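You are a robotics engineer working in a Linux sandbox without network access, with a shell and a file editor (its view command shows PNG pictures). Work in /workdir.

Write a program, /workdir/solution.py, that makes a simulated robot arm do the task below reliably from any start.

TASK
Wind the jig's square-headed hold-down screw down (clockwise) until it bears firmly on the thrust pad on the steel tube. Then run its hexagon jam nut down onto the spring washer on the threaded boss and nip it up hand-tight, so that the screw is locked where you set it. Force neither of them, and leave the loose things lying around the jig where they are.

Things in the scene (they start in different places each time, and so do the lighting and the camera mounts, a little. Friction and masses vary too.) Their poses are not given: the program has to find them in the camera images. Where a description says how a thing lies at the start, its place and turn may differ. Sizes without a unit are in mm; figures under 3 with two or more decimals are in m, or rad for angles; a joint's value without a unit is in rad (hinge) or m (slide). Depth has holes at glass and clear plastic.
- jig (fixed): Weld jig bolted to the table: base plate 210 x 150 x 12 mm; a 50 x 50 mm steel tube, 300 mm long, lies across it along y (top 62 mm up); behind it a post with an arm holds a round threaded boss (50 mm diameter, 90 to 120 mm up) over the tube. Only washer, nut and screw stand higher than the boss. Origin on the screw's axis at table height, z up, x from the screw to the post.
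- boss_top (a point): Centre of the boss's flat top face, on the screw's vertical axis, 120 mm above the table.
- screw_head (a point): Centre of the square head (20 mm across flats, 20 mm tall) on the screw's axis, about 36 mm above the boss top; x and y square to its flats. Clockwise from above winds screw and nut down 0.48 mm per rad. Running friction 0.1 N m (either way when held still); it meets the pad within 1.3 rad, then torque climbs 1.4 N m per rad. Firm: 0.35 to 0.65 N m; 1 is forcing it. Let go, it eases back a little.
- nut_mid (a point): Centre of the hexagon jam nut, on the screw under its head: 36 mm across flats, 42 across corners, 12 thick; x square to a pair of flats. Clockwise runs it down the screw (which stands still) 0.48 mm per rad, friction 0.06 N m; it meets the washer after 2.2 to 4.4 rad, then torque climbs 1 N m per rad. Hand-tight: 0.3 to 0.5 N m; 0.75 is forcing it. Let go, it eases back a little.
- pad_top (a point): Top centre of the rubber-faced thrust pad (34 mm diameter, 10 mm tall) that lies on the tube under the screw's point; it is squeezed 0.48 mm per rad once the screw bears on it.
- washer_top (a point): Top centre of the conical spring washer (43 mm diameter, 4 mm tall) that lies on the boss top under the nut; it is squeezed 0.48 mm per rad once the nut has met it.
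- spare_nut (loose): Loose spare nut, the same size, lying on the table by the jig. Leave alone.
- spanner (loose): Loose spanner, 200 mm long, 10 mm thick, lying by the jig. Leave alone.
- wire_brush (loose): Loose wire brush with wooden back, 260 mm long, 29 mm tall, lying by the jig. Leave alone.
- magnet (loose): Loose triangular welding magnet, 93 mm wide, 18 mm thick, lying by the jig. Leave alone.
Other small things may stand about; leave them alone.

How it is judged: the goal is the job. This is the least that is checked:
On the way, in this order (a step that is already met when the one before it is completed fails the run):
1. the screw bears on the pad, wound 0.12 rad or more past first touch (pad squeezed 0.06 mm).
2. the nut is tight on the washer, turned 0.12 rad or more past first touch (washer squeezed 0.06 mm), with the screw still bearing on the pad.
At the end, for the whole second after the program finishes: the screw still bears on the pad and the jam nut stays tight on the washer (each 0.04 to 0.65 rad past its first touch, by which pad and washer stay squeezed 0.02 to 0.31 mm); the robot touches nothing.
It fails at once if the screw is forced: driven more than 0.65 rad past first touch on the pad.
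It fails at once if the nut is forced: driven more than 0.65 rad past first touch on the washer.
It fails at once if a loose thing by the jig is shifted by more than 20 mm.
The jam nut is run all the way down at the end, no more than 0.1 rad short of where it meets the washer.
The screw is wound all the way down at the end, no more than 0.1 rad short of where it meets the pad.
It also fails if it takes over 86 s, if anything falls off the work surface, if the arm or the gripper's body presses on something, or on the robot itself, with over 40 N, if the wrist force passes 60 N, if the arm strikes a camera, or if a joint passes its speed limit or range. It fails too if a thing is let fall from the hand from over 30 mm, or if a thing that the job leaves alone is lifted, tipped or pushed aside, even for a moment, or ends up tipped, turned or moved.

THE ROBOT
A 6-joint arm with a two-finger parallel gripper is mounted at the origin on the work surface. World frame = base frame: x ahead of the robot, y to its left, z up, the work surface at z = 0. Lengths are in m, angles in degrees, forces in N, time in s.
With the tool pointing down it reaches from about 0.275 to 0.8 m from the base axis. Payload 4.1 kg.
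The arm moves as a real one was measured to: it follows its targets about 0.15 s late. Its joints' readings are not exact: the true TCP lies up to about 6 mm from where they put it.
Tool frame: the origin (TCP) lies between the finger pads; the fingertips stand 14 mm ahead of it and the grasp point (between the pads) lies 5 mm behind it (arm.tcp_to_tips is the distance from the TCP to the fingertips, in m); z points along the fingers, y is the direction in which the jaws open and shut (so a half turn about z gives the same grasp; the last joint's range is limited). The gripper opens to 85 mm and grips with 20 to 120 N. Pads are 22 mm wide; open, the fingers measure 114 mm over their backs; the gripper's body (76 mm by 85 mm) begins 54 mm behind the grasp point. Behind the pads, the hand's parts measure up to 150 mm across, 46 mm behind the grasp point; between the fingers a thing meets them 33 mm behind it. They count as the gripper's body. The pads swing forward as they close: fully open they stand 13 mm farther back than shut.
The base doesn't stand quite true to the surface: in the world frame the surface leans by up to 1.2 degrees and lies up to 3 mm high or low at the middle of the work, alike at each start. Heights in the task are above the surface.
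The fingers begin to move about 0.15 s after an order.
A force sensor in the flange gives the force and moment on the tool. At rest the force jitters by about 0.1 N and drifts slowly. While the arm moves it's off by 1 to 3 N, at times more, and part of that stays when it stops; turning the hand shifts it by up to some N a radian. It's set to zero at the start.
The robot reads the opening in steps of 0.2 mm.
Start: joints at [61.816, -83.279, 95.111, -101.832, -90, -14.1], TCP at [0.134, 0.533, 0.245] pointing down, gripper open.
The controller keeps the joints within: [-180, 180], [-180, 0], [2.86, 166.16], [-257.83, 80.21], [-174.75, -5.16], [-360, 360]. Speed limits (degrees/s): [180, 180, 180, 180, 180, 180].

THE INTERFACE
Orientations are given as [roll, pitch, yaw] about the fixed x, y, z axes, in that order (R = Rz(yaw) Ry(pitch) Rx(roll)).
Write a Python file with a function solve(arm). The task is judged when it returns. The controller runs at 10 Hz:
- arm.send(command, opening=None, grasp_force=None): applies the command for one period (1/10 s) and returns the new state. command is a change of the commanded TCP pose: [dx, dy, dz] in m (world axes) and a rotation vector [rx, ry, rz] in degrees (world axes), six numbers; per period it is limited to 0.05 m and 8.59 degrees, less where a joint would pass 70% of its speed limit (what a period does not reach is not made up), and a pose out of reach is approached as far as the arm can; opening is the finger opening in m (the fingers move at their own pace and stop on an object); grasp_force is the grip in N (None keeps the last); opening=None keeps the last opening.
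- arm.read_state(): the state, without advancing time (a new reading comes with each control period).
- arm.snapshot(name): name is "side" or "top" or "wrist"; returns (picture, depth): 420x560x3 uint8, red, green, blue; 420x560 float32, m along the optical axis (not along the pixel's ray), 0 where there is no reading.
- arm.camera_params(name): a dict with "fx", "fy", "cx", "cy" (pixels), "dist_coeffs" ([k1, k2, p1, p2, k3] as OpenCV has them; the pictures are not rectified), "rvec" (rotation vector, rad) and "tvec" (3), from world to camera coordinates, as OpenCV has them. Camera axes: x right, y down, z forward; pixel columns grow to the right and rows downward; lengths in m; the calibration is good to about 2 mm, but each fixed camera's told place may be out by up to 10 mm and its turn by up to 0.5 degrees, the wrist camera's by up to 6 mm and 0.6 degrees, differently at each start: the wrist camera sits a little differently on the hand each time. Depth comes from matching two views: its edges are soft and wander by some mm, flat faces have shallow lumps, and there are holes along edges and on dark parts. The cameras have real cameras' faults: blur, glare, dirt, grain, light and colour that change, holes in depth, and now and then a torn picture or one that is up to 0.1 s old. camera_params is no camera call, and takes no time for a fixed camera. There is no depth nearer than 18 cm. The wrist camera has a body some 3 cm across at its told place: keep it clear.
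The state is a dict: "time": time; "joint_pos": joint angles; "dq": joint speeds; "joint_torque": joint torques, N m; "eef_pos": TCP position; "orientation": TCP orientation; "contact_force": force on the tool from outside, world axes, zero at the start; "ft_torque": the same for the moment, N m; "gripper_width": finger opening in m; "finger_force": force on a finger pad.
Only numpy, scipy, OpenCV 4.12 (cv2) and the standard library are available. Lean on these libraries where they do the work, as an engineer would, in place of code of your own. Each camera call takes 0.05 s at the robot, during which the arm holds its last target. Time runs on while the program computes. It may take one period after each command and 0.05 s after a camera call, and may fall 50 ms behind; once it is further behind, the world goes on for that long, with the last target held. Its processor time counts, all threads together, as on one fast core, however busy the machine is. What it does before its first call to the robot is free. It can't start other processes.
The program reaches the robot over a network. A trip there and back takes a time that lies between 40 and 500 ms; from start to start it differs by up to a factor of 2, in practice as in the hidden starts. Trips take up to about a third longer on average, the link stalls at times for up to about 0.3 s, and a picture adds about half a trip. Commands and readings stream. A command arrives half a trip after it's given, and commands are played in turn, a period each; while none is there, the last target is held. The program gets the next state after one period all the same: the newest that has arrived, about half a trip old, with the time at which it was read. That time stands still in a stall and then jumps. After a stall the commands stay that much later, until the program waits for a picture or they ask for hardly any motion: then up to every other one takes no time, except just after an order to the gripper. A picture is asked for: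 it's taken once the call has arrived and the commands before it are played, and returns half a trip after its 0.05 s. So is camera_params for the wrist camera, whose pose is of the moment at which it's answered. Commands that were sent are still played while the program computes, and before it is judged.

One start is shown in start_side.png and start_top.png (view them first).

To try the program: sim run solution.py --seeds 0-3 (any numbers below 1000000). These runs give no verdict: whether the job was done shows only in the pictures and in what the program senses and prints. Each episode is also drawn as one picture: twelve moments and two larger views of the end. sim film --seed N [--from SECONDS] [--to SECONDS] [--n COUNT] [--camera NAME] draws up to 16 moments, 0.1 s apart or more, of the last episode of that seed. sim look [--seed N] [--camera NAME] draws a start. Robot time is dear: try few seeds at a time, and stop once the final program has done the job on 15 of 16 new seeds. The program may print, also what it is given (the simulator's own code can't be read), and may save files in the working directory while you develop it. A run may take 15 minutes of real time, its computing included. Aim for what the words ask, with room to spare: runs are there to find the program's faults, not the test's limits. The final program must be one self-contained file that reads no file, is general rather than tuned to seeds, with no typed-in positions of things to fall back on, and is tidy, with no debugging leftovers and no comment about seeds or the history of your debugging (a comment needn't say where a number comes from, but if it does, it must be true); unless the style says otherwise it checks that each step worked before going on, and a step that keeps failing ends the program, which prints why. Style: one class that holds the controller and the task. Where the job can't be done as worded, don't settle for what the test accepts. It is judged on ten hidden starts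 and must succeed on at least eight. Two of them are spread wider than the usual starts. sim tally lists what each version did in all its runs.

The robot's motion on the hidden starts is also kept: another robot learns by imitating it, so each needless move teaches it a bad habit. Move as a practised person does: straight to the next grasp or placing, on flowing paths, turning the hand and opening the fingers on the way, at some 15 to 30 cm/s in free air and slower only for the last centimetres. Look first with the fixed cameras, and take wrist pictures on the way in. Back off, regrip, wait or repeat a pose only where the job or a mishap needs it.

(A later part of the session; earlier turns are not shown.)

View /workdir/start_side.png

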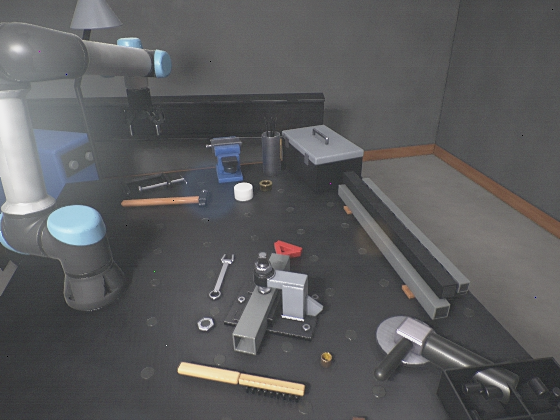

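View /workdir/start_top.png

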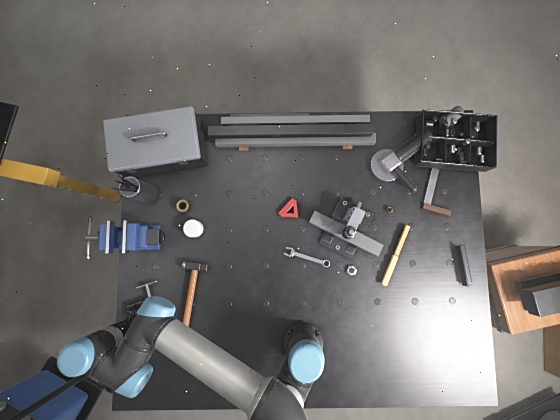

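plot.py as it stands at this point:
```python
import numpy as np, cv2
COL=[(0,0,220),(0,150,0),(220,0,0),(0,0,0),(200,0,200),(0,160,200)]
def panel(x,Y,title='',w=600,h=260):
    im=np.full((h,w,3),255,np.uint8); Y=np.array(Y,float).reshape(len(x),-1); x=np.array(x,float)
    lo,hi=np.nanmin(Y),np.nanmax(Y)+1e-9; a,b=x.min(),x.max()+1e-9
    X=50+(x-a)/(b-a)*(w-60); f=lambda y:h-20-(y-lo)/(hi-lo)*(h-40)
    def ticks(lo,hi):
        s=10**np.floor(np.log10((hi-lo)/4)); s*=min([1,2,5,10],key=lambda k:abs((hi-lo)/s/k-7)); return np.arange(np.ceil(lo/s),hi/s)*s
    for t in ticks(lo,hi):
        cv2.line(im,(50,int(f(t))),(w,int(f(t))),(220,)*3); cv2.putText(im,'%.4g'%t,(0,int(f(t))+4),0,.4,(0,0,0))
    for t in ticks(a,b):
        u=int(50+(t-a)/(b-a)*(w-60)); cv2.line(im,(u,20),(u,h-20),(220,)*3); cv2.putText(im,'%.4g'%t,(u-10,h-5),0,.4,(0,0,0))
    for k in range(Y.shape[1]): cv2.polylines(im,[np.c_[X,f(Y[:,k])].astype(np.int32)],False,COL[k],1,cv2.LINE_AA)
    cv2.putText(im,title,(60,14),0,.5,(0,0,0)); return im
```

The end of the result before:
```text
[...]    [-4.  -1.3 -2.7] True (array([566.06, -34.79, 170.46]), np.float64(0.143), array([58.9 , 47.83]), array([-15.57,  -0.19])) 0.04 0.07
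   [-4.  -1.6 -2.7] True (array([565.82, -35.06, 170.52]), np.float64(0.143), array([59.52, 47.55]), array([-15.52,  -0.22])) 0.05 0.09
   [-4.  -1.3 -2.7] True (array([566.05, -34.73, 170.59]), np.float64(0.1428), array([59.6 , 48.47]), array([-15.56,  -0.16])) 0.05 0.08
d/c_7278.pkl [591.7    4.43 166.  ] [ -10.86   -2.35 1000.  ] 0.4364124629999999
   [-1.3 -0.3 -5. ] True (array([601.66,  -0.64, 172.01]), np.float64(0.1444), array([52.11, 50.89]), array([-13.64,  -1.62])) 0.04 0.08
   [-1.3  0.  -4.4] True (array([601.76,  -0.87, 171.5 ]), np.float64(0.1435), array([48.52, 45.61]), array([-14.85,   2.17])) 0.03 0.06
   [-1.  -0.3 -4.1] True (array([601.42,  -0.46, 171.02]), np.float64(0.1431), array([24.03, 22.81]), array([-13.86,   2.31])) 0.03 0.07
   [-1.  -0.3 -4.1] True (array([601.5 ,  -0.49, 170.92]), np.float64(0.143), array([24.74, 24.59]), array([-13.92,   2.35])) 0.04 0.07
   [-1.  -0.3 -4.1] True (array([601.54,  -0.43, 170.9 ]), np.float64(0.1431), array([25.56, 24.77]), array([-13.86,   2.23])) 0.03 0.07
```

```bash
cd /workdir; cat > tail.py <<'E'

import pickle
_solve=solve
POST=%POST%
def solve(arm):
    log=[]; marks=[]; post=[]; first={}
    class L(JigLocker):
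        def send(s,*a,**k):
            JigLocker.send(s,*a,**k); log.append((s.pos.copy(),s.yaw,s.state,s.reading()))
        def tighten(s,part):
            a=len(log)
            try: JigLocker.tighten(s,part)
            finally: marks.append((part.name,a,len(log)))
        def measure(s,points,origin):
            ok=JigLocker.measure(s,points,origin); post.append((s.state['time'],ok,s.yaw,list(s.flat.values()),list(s.top.values()),s.pad_views[-1],origin,(s.rot*s.mount_rot).as_matrix(),s.lens)); return ok
    J=L(arm)
    try: J.run()
    except RuntimeError as e: print('stopped',e)
    n=len(log); print('done at',J.state['time'])
    if POST:
        J.send(opening=OPEN); m=J.true_mount(); J.true_mount=lambda:m
        for i in range(POST): J.look(J.yaw+(np.radians(50) if i else 0))
    pickle.dump(dict(log=log,marks=marks,post=post,n=n,unl=J.unloaded),open('d/r_%d.pkl'%int(abs(arm.camera_params('top')['tvec'][0])*1e6),'wb'))
E
cat > dev.sh <<'E'
rm -f d/r_*; (cat solution.py; sed "s/%POST%/$2/" tail.py) > dev.py; sim run dev.py --seeds $1; python3 an.py
E
cat > an.py <<'E'
import pickle,glob,os,numpy as np
from plot import *
np.set_printoptions(precision=2,suppress=True,linewidth=200)
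rows=[]
for f in sorted(glob.glob('d/r_*'),key=os.path.getmtime):
    o=pickle.load(open(f,'rb')); L=o['log']; print(f); r=[]
    y,F,M=map(np.array,zip(*o['unl'])); T=lambda y:np.c_[np.ones(len(y)),np.cos(y),np.sin(y)]
    c=np.linalg.lstsq(T(y),M,rcond=None)[0]; cf=np.linalg.lstsq(T(y),F,rcond=None)[0]; knees=[]
    for name,a,b in o['marks']:
        Y=np.array([l[3][0] for l in L[a:b+1]]); Q=np.array([l[3][2] for l in L[a:b+1]])-T(Y)@c; th=Y[0]-Y
        k=(th>th[-1]-.9)&(th>.06); best=None
        for t0 in np.arange(max(th[-1]-.7,0),th[-1],.005):
            A=np.c_[np.ones(k.sum()),np.maximum(th[k]-t0,0)]; x=np.linalg.lstsq(A,Q[k],rcond=None)[0]; e=((A@x-Q[k])**2).sum()
            if best is None or e<best[0]: best=(e,t0,x)
        knees.append(Y[0]-best[1])
        FF=np.array([l[3][1] for l in L[a:b+1]])-T(Y)@cf
        print('  %s t %.1f-%.1f knee at %.2f past %.3f fric %.3f rate %.2f final %.2f maxF %.1f w %.1f q6 %.0f'%(name,L[a][2]['time'],L[b][2]['time'],best[1],th.max()-best[1],*best[2],Q[-4:-1].mean(),np.linalg.norm(FF,axis=1).max(),L[a+2][2]['gripper_width']*1e3,L[b][2]['joint_pos'][5]))
        r.append(panel(th,Q,name,450))
    for p in o['post'][1:]:
        if p[1] and len(knees)==2: print('   post t %.1f past touch:'%p[0],[round(float((kn+np.pi/2-fl+per/2)%per-per/2),3) for kn,fl,per in zip(knees,p[3],(np.pi/2,np.pi/3))])
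    L=L[:o['n']]; i=np.arange(len(L))/10; Y=np.array([l[3][0] for l in L])
    r.append(panel(i,np.array([l[3][1] for l in L])-T(Y)@cf,'F',450)); r.append(panel(i,np.c_[[l[1] for l in L],Y,[l[2]['gripper_width']*30 for l in L],[l[2]['eef_pos'][2]*20-4 for l in L]],'yaw',450))
    if len(r)==4: rows.append(np.hstack(r))
cv2.imwrite('x.png',np.vstack(rows))
E
bash dev.sh 0-2 6
```

View /workdir/x.png

```text
seed 0: ran (28.23 s, 0.51 s of it while the program computed)
  peaks (forces smoothed over 0.04 s; joint_speed as a share of its limit): {'wrist_N': 9.92, 'joint_speed': 0.42}
  printed:
    screw tight: 0.48 N m after 1.15 rad
    nut tight: 0.38 N m after 4.54 rad
    done at 17.0417
seed 1: ran (25.66 s, 0.33 s of it while the program computed)
  peaks (forces smoothed over 0.04 s; joint_speed as a share of its limit): {'wrist_N': 7.5, 'joint_speed': 0.41}
  printed:
    screw tight: 0.48 N m after 0.93 rad
    nut tight: 0.38 N m after 3.06 rad
    done at 14.7083
seed 2: ran (26.72 s, 0.56 s of it while the program computed)
  peaks (forces smoothed over 0.04 s; joint_speed as a share of its limit): {'wrist_N': 7.47, 'joint_speed': 0.39}
  printed:
    screw tight: 0.48 N m after 0.86 rad
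    nut tight: 0.38 N m after 2.95 rad
    done at 15.375
seed 0 drawn, picture: /workdir/pics/film_17_0.png
seed 1 drawn, picture: /workdir/pics/film_17_1.png
seed 2 drawn, picture: /workdir/pics/film_17_2.png
3 run
d/r_48352.pkl
  screw t 5.8-8.1 knee at 0.53 past 0.335 fric 0.115 rate 1.13 final 0.48 maxF 6.2 w 18.6 q6 -120
  nut t 9.8-14.3 knee at 2.39 past 0.560 fric 0.088 rate 0.58 final 0.39 maxF 7.7 w 34.1 q6 74
   post t 16.3 past touch: [0.225, 0.226]
   post t 18.0 past touch: [0.156, 0.197]
   post t 19.8 past touch: [0.198, 0.192]
   post t 21.6 past touch: [0.172, 0.193]
   post t 23.3 past touch: [0.167, 0.218]
   post t 25.1 past touch: [0.154, 0.191]
d/r_85410.pkl
  screw t 5.6-8.1 knee at 0.59 past 0.330 fric 0.117 rate 1.17 final 0.48 maxF 5.1 w 18.6 q6 -164
  nut t 9.4-13.6 knee at 2.59 past 0.455 fric 0.084 rate 0.69 final 0.38 maxF 7.8 w 34.1 q6 26
   post t 15.6 past touch: [0.142, 0.177]
   post t 17.3 past touch: [0.126, 0.143]
   post t 19.1 past touch: [0.137, 0.137]
   post t 20.8 past touch: [0.146, 0.139]
   post t 22.5 past touch: [0.075, 0.114]
   post t 24.2 past touch: [0.131, 0.112]
d/r_60632.pkl
  screw t 5.5-8.2 knee at 0.82 past 0.325 fric 0.119 rate 1.14 final 0.47 maxF 9.3 w 18.6 q6 -124
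  nut t 9.5-15.9 knee at 4.05 past 0.485 fric 0.064 rate 0.66 final 0.37 maxF 10.6 w 34.1 q6 128
   post t 17.9 past touch: [0.184, 0.198]
   post t 19.7 past touch: [0.149, 0.154]
   post t 21.5 past touch: [0.173, 0.143]
   post t 23.3 past touch: [0.137, 0.158]
   post t 25.0 past touch: [0.113, 0.114]
   post t 26.8 past touch: [0.147, 0.13]
```

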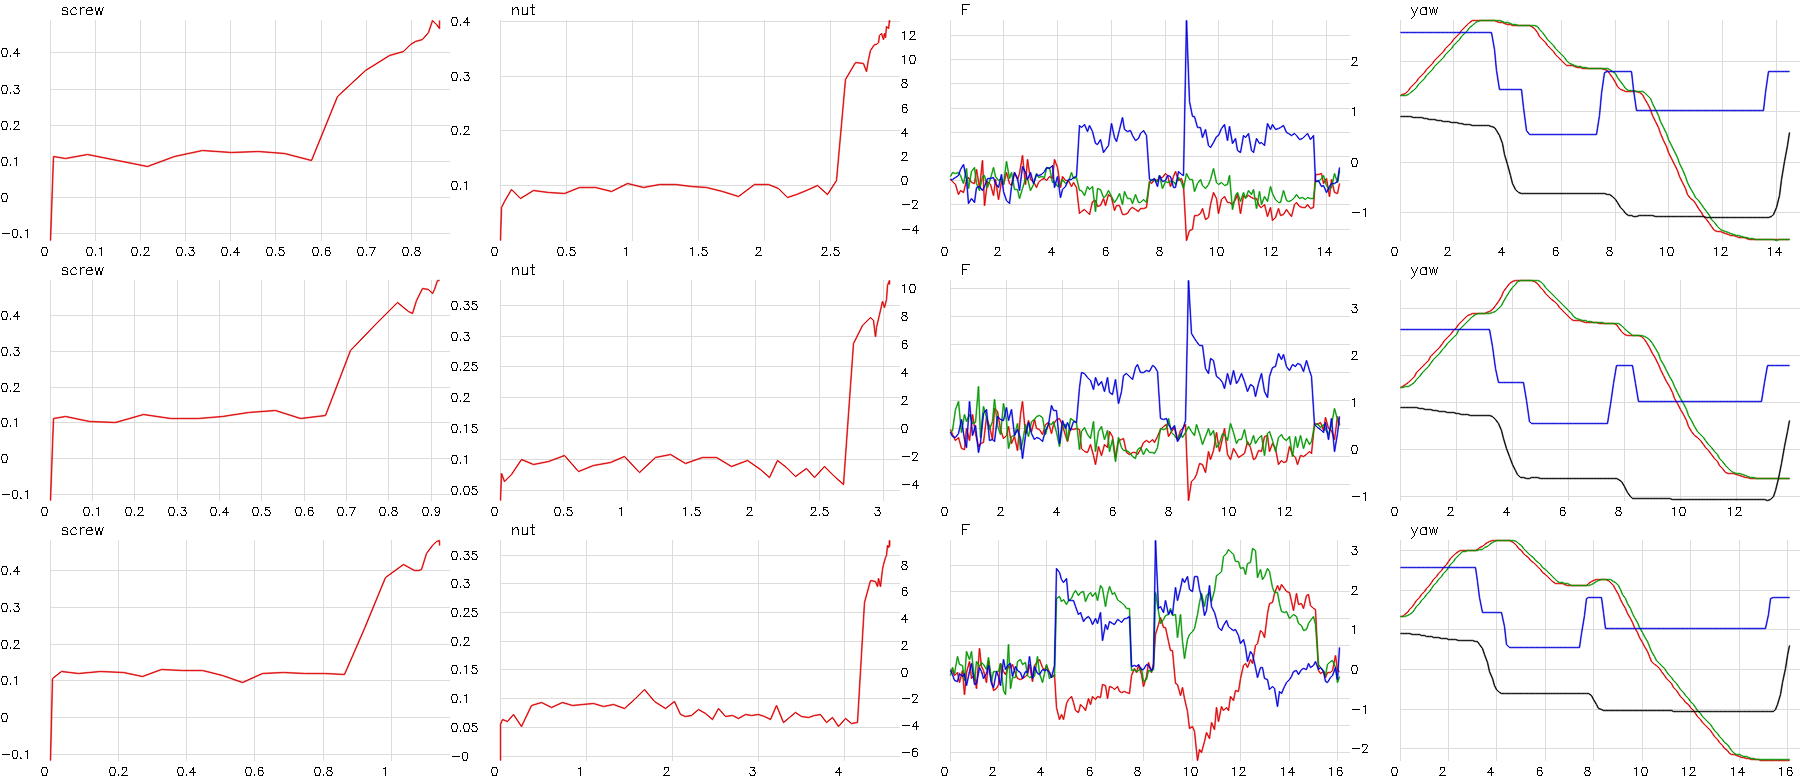

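```bash
cd /workdir; cat solution.py > p3.py; cat >> p3.py <<'E'

import pickle
def solve(arm):
    shots=[]; log=[]
    class L(JigLocker):
        def send(s,*a,**k):
            JigLocker.send(s,*a,**k); log.append((s.state,s.reading()))
        def shot(s,tag):
            im=arm.snapshot('wrist')[0]; shots.append((tag,arm.read_state()['time'],arm.read_state()['gripper_width'],im,s.pos+s.rot.apply(s.m),(s.rot*s.mount_rot).as_matrix(),s.yaw))
        def tighten(s,part):
            s.m=s.true_mount(); JigLocker.tighten(s,part)
            for i in range(6): s.send()
            tq=np.mean([l[1][2] for l in log[-4:]])
            s.shot(part.name); s.shot(part.name); s.send(opening=.07)
            for i in range(10): s.shot(part.name)
            for i in range(6):
                for k in range(8): s.send()
                s.shot(part.name)
            print('static torque',tq-np.mean([l[1][2] for l in log[-20:]]))
    J=L(arm); J.run()
    pickle.dump(dict(shots=shots,top=list(J.top.values()),lens=J.lens,log=log),open('d/e_%d.pkl'%int(abs(arm.camera_params('top')['tvec'][0])*1e6),'wb'))
E
sim run p3.py --seeds 3-4
cat > v10.py <<'E'
import pickle,glob,numpy as np,cv2
rows=[]
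for f in sorted(glob.glob('d/e_*')):
    o=pickle.load(open(f,'rb')); print(f)
    for name,top,n,half in(('screw',o['top'][0]-[0,0,.0005],4,10),('nut',o['top'][1]-[0,0,.0022],6,18)):
        r=[];res=[]
        for tag,t,w,im,c,R,yaw in o['shots']:
            if tag!=name: continue
            v,u=(np.mgrid[:300,:300]-149.5)*.00018
            ex=np.array([np.cos(yaw),np.sin(yaw),0]); ey=np.array([np.sin(yaw),-np.cos(yaw),0])
            X=((top+u[...,None]*ey-v[...,None]*ex)-c)@R
            uv=cv2.projectPoints(X.reshape(-1,3),np.zeros(3),np.zeros(3),*o['lens'])[0].reshape(300,300,2).astype(np.float32)
            I=cv2.remap(im,uv,None,cv2.INTER_CUBIC); g=cv2.GaussianBlur(np.sqrt(I.mean(2)+4),(0,0),2.5)
            gx,gy=cv2.Sobel(g,-1,1,0),cv2.Sobel(g,-1,0,1); rr=np.hypot(u,v)*1e3
            m=(rr>16.5)&(rr<21.5)&(v<-.006) if n==6 else (rr>10.5)&(rr<14.5)
            z=(gx+1j*gy)[m]; res.append((t,w,np.angle((abs(z)**2*np.exp(1j*n*np.angle(z))).sum())/n))
            I=(255*(I/I.max())**.6).astype(np.uint8); cv2.putText(I,'%.1f'%(t-res[0][0]),(5,20),0,.6,(0,0,255)); r.append(I)
        print(name,' '.join('%.1f:%.3f'%(t-res[0][0],a) for t,w,a in res))
        rows.append(np.hstack([r[i] for i in (0,4,7,11,14,17)]))
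cv2.imwrite('v.png',np.vstack(rows))
E
python3 v10.py
```

View /workdir/v.png

```text
seed 3: ran (30.73 s, 0.3 s of it while the program computed)
  peaks (forces smoothed over 0.04 s; joint_speed as a share of its limit): {'wrist_N': 8.88, 'joint_speed': 0.38}
  printed:
    screw tight: 0.48 N m after 0.90 rad
    static torque 0.4888391878386889
    nut tight: 0.38 N m after 2.74 rad
    static torque 0.3626017278944469
seed 4: ran (30.81 s, 0.17 s of it while the program computed)
  peaks (forces smoothed over 0.04 s; joint_speed as a share of its limit): {'wrist_N': 11.24, 'joint_speed': 0.38}
  printed:
    screw tight: 0.48 N m after 0.68 rad
    static torque 0.48482243762100996
    nut tight: 0.38 N m after 3.54 rad
    static torque 0.38676748656181714
seed 3 drawn, picture: /workdir/pics/film_19_3.png
seed 4 drawn, picture: /workdir/pics/film_19_4.png
2 run
d/e_67773.pkl
screw 0.0:-0.054 0.1:-0.054 0.3:-0.054 0.4:-0.050 0.6:-0.129 0.7:-0.220 0.8:-0.221 0.9:-0.230 1.0:-0.235 1.1:-0.255 1.2:-0.249 1.3:-0.232 2.2:-0.238 3.2:-0.202 4.1:-0.205 5.0:-0.214 5.9:-0.215 6.8:-0.215
nut 0.0:-0.067 0.1:-0.069 0.3:-0.069 0.4:-0.112 0.5:-0.161 0.7:-0.220 0.8:-0.240 0.9:-0.260 1.0:-0.268 1.1:-0.278 1.2:-0.280 1.3:-0.293 2.2:-0.312 3.2:-0.311 4.1:-0.326 5.0:-0.333 5.9:-0.337 6.8:-0.333
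d/e_72786.pkl
screw 0.0:-0.032 0.1:-0.030 0.3:-0.032 0.4:-0.015 0.5:-0.057 0.7:-0.065 0.8:-0.062 0.9:-0.065 1.0:-0.065 1.1:-0.057 1.2:-0.054 1.3:-0.069 2.2:-0.053 3.2:-0.056 4.1:-0.056 5.0:-0.063 5.9:-0.062 6.8:-0.062
nut 0.0:-0.059 0.1:-0.058 0.3:-0.057 0.4:-0.086 0.5:-0.204 0.7:-0.263 0.8:-0.297 0.9:-0.316 1.0:-0.333 1.1:-0.341 1.2:-0.355 1.3:-0.361 2.2:-0.390 3.1:-0.399 4.1:-0.405 5.0:-0.418 5.9:-0.423 6.8:-0.424
```

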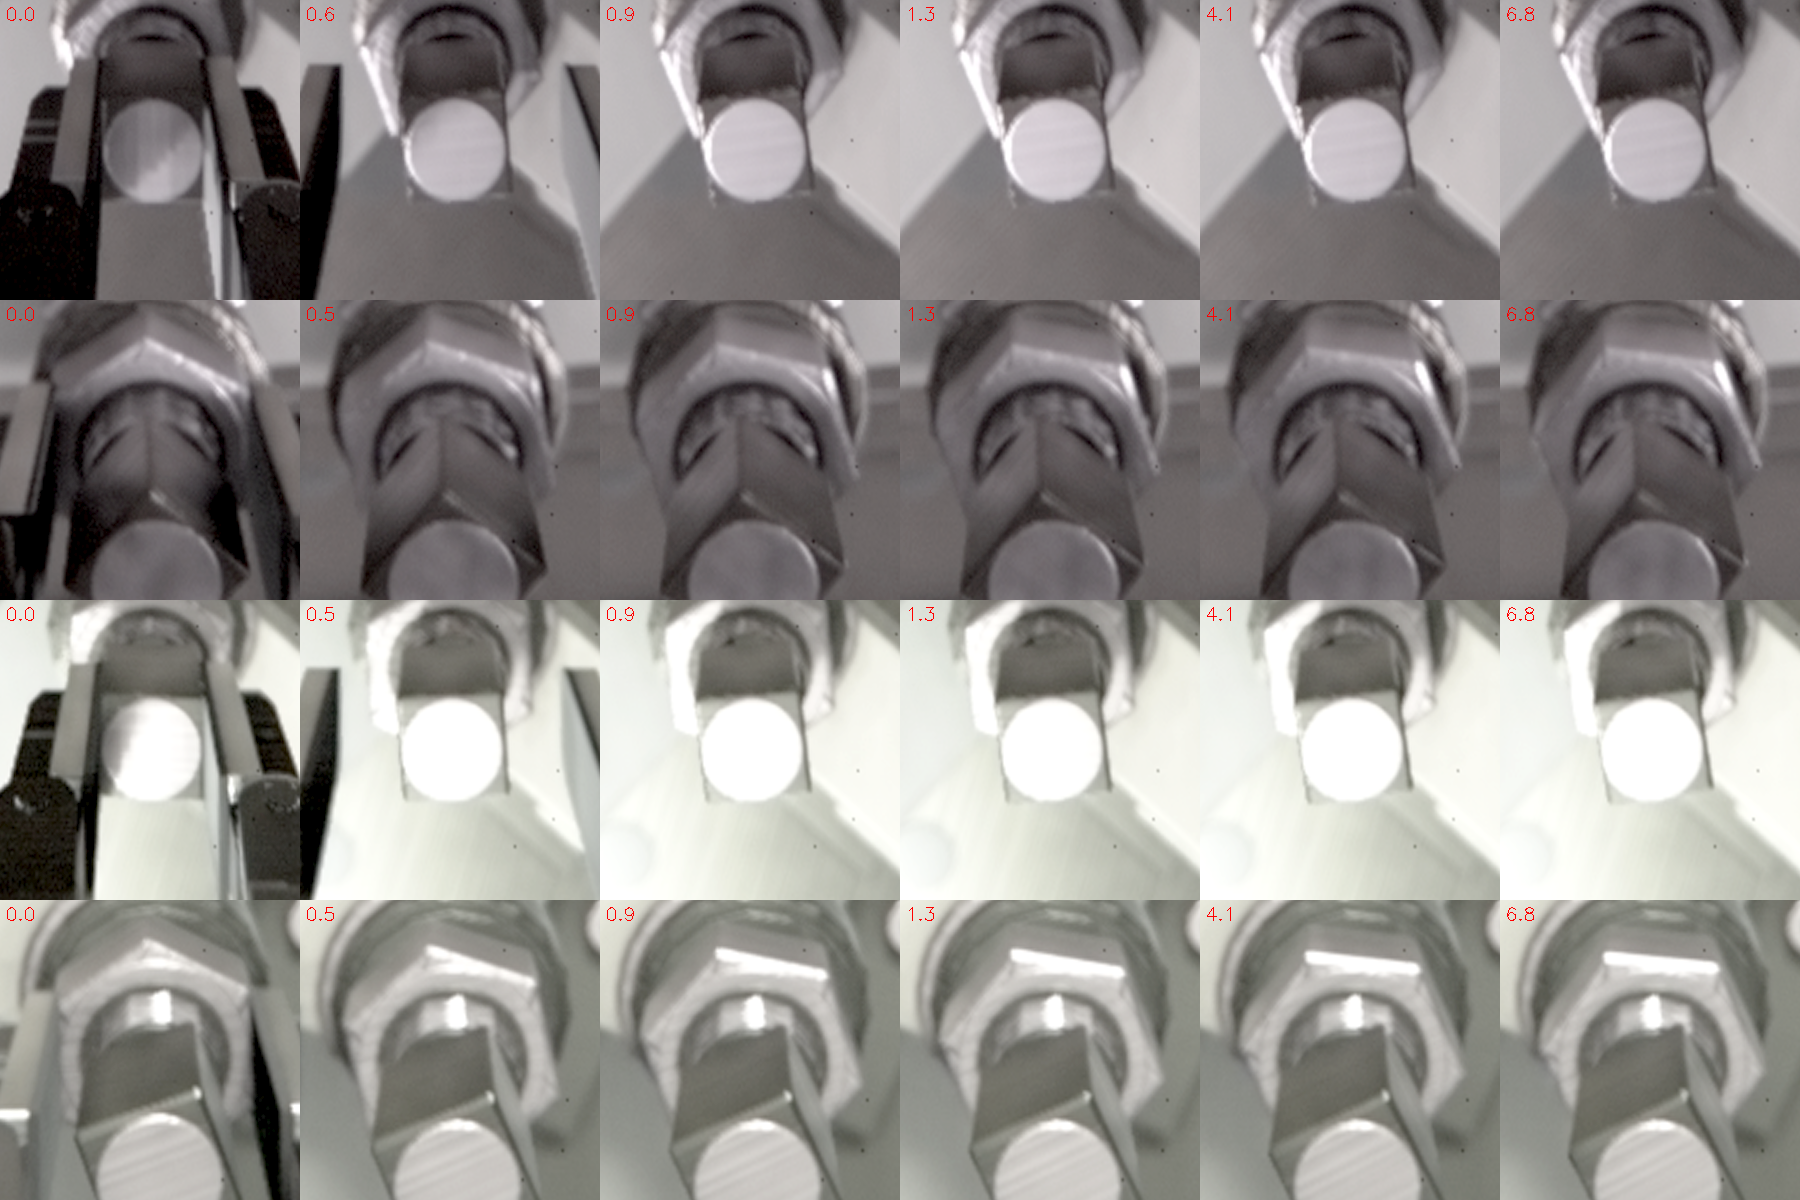

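```bash
cd /workdir; cat solution.py > p4.py; cat >> p4.py <<'E'

import pickle
def solve(arm):
    shots=[]; log=[]; tag=['']
    class L(JigLocker):
        def send(s,*a,**k):
            JigLocker.send(s,*a,**k); log.append((s.state,s.reading(),tag[0]))
        def shot(s,t):
            im=arm.snapshot('wrist')[0]; st=arm.read_state(); shots.append((t,st['time'],st['gripper_width'],im,st['eef_pos']+s.rotation_of(st).apply(s.m),(s.rotation_of(st)*s.mount_rot).as_matrix(),np.radians(st['orientation'][2])))
        def turn(s,d,n):
            for i in range(n): s.send(s.pos+s.up*PITCH*d/n,s.yaw+d/n)
        def tighten(s,part):
            s.m=s.true_mount(); JigLocker.tighten(s,part)
            tag[0]=part.name; s.turn(0,8); s.turn(.56,56); s.turn(-.56,56); s.turn(0,8); tag[0]=''
            if part is NUT:
                s.shot('tight')
                s.send(opening=.07); s.turn(0,3); s.turn(.3,4); s.turn(0,3)
                for i in range(8): s.shot('free')
                for i in range(10): s.turn(0,8); s.shot('free')
                s.send(opening=0); tag[0]='re'; s.turn(0,8); s.shot('regrip'); s.turn(.2,20); s.turn(-.5,50); s.turn(0,5); tag[0]=''
    J=L(arm); J.run()
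    pickle.dump(dict(shots=shots,top=list(J.top.values()),lens=J.lens,log=log,unl=J.unloaded),open('d/f_%d.pkl'%int(abs(arm.camera_params('top')['tvec'][0])*1e6),'wb'))
E
sim run p4.py --seeds 3-4
cat > v11.py <<'E'
import pickle,glob,numpy as np,cv2
from plot import *
rows=[];pl=[]
for f in sorted(glob.glob('d/f_*')):
    o=pickle.load(open(f,'rb')); print(f); L=o['log']
    y,F,M=map(np.array,zip(*o['unl'])); T=lambda y:np.c_[np.ones(len(y)),np.cos(y),np.sin(y)]
    c=np.linalg.lstsq(T(y),M,rcond=None)[0]; r=[]
    for nm in('screw','nut','re'):
        Y=np.array([l[1][0] for l in L if l[2]==nm]); Q=np.array([l[1][2] for l in L if l[2]==nm])-T(Y)@c
        if nm!='re': y0=Y[-1]
        r.append(panel(y0-Y,Q,nm,600,450))
    pl.append(np.hstack(r))
    top=o['top'][1]-[0,0,.0022]; r=[]; res=[]
    for tag,t,w,im,c,R,yaw in o['shots']:
        v,u=(np.mgrid[:400,:400]-199.5)*.00013
        ex=np.array([np.cos(yaw),np.sin(yaw),0]); ey=np.array([np.sin(yaw),-np.cos(yaw),0])
        X=((top+u[...,None]*ey-v[...,None]*ex)-c)@R
        uv=cv2.projectPoints(X.reshape(-1,3),np.zeros(3),np.zeros(3),*o['lens'])[0].reshape(400,400,2).astype(np.float32)
        I=cv2.remap(im,uv,None,cv2.INTER_CUBIC); g=cv2.GaussianBlur(np.sqrt(I.mean(2)+4),(0,0),2.5)
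        gx,gy=cv2.Sobel(g,-1,1,0),cv2.Sobel(g,-1,0,1); A=np.arange(-.25,.25,.004); out=[]
        for base in (-np.pi/2-np.pi/6,-np.pi/2+np.pi/6):
            sc=[]
            for a in A:
                n=np.array([np.cos(base+a),np.sin(base+a)]); tt=np.array([-n[1],n[0]])
                P=((np.arange(16.5,19.5,.1)[:,None,None]*n+np.linspace(-8,8,50)[None,:,None]*tt)/.13+199.5).astype(np.float32)
                sc.append(np.abs(cv2.remap(gx*n[0]+gy*n[1],P,None,cv2.INTER_LINEAR).mean(1)).max())
            out.append(A[np.argmax(sc)])
        d=(y0-yaw+np.pi)%(2*np.pi)-np.pi
        print(tag,'%.1f'%(t-o['shots'][0][1]),'hand %.3f'%d,np.round(out,3))
        I=(255*(I/I.max())**.6).astype(np.uint8); r.append(I)
    rows.append(np.hstack([r[i] for i in (0,1,-2,-1)]))
cv2.imwrite('v.png',np.vstack(rows)); cv2.imwrite('x.png',np.vstack(pl))
E
python3 v11.py
```

View /workdir/x.png

View /workdir/v.png

```text
seed 3: ran (61.51 s, 0.13 s of it while the program computed)
  peaks (forces smoothed over 0.04 s; joint_speed as a share of its limit): {'wrist_N': 11.61, 'joint_speed': 0.38}
  printed:
    screw tight: 0.48 N m after 0.90 rad
    nut tight: 0.38 N m after 2.74 rad
seed 4: ran (61.98 s, 0.6 s of it while the program computed)
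  peaks (forces smoothed over 0.04 s; joint_speed as a share of its limit): {'wrist_N': 11.4, 'joint_speed': 0.38}
  printed:
    screw tight: 0.48 N m after 0.67 rad
    nut tight: 0.38 N m after 3.49 rad
seed 3 drawn, picture: /workdir/pics/film_21_3.png
seed 4 drawn, picture: /workdir/pics/film_21_4.png
2 run
d/f_67773.pkl
tight 0.0 hand 0.000 [-0.03  -0.042]
free 1.2 hand -0.298 [-0.026 -0.03 ]
free 1.3 hand -0.299 [-0.046 -0.038]
free 1.4 hand -0.299 [-0.054 -0.042]
free 1.5 hand -0.299 [-0.062 -0.038]
free 1.7 hand -0.299 [-0.058  0.138]
free 1.8 hand -0.299 [-0.07  0.13]
free 1.9 hand -0.299 [-0.07   0.122]
free 2.0 hand -0.299 [-0.074  0.13 ]
free 2.9 hand -0.299 [-0.086 -0.074]
free 3.8 hand -0.299 [-0.098  0.11 ]
free 4.7 hand -0.299 [-0.098 -0.09 ]
free 5.6 hand -0.299 [-0.106 -0.094]
free 6.6 hand -0.299 [-0.098 -0.106]
free 7.5 hand -0.299 [-0.118  0.114]
free 8.4 hand -0.299 [-0.11   0.094]
free 9.3 hand -0.299 [-0.11  -0.106]
free 10.2 hand -0.299 [-0.106  0.098]
free 11.1 hand -0.299 [-0.114  0.086]
regrip 12.2 hand -0.300 [ 0.074 -0.122]
d/f_72786.pkl
tight 0.0 hand -0.000 [ 0.014 -0.038]
free 1.2 hand -0.297 [ 0.022 -0.01 ]
free 1.3 hand -0.299 [ 0.018 -0.014]
free 1.4 hand -0.299 [ 0.01  -0.018]
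free 1.6 hand -0.299 [ 0.018 -0.018]
free 1.7 hand -0.299 [ 0.006 -0.026]
free 1.8 hand -0.299 [ 0.002 -0.026]
free 1.9 hand -0.299 [ 0.01 -0.03]
free 2.0 hand -0.299 [ 0.006 -0.034]
free 2.9 hand -0.299 [-0.01 -0.05]
free 3.8 hand -0.299 [-0.022 -0.058]
free 4.7 hand -0.299 [-0.026 -0.062]
free 5.7 hand -0.299 [-0.026 -0.07 ]
free 6.6 hand -0.299 [-0.03  -0.074]
free 7.5 hand -0.299 [-0.038 -0.078]
free 8.4 hand -0.299 [-0.038 -0.082]
free 9.3 hand -0.299 [-0.046 -0.086]
free 10.2 hand -0.299 [-0.046 -0.086]
free 11.1 hand -0.299 [-0.046 -0.086]
regrip 12.2 hand -0.299 [-0.026 -0.078]
```

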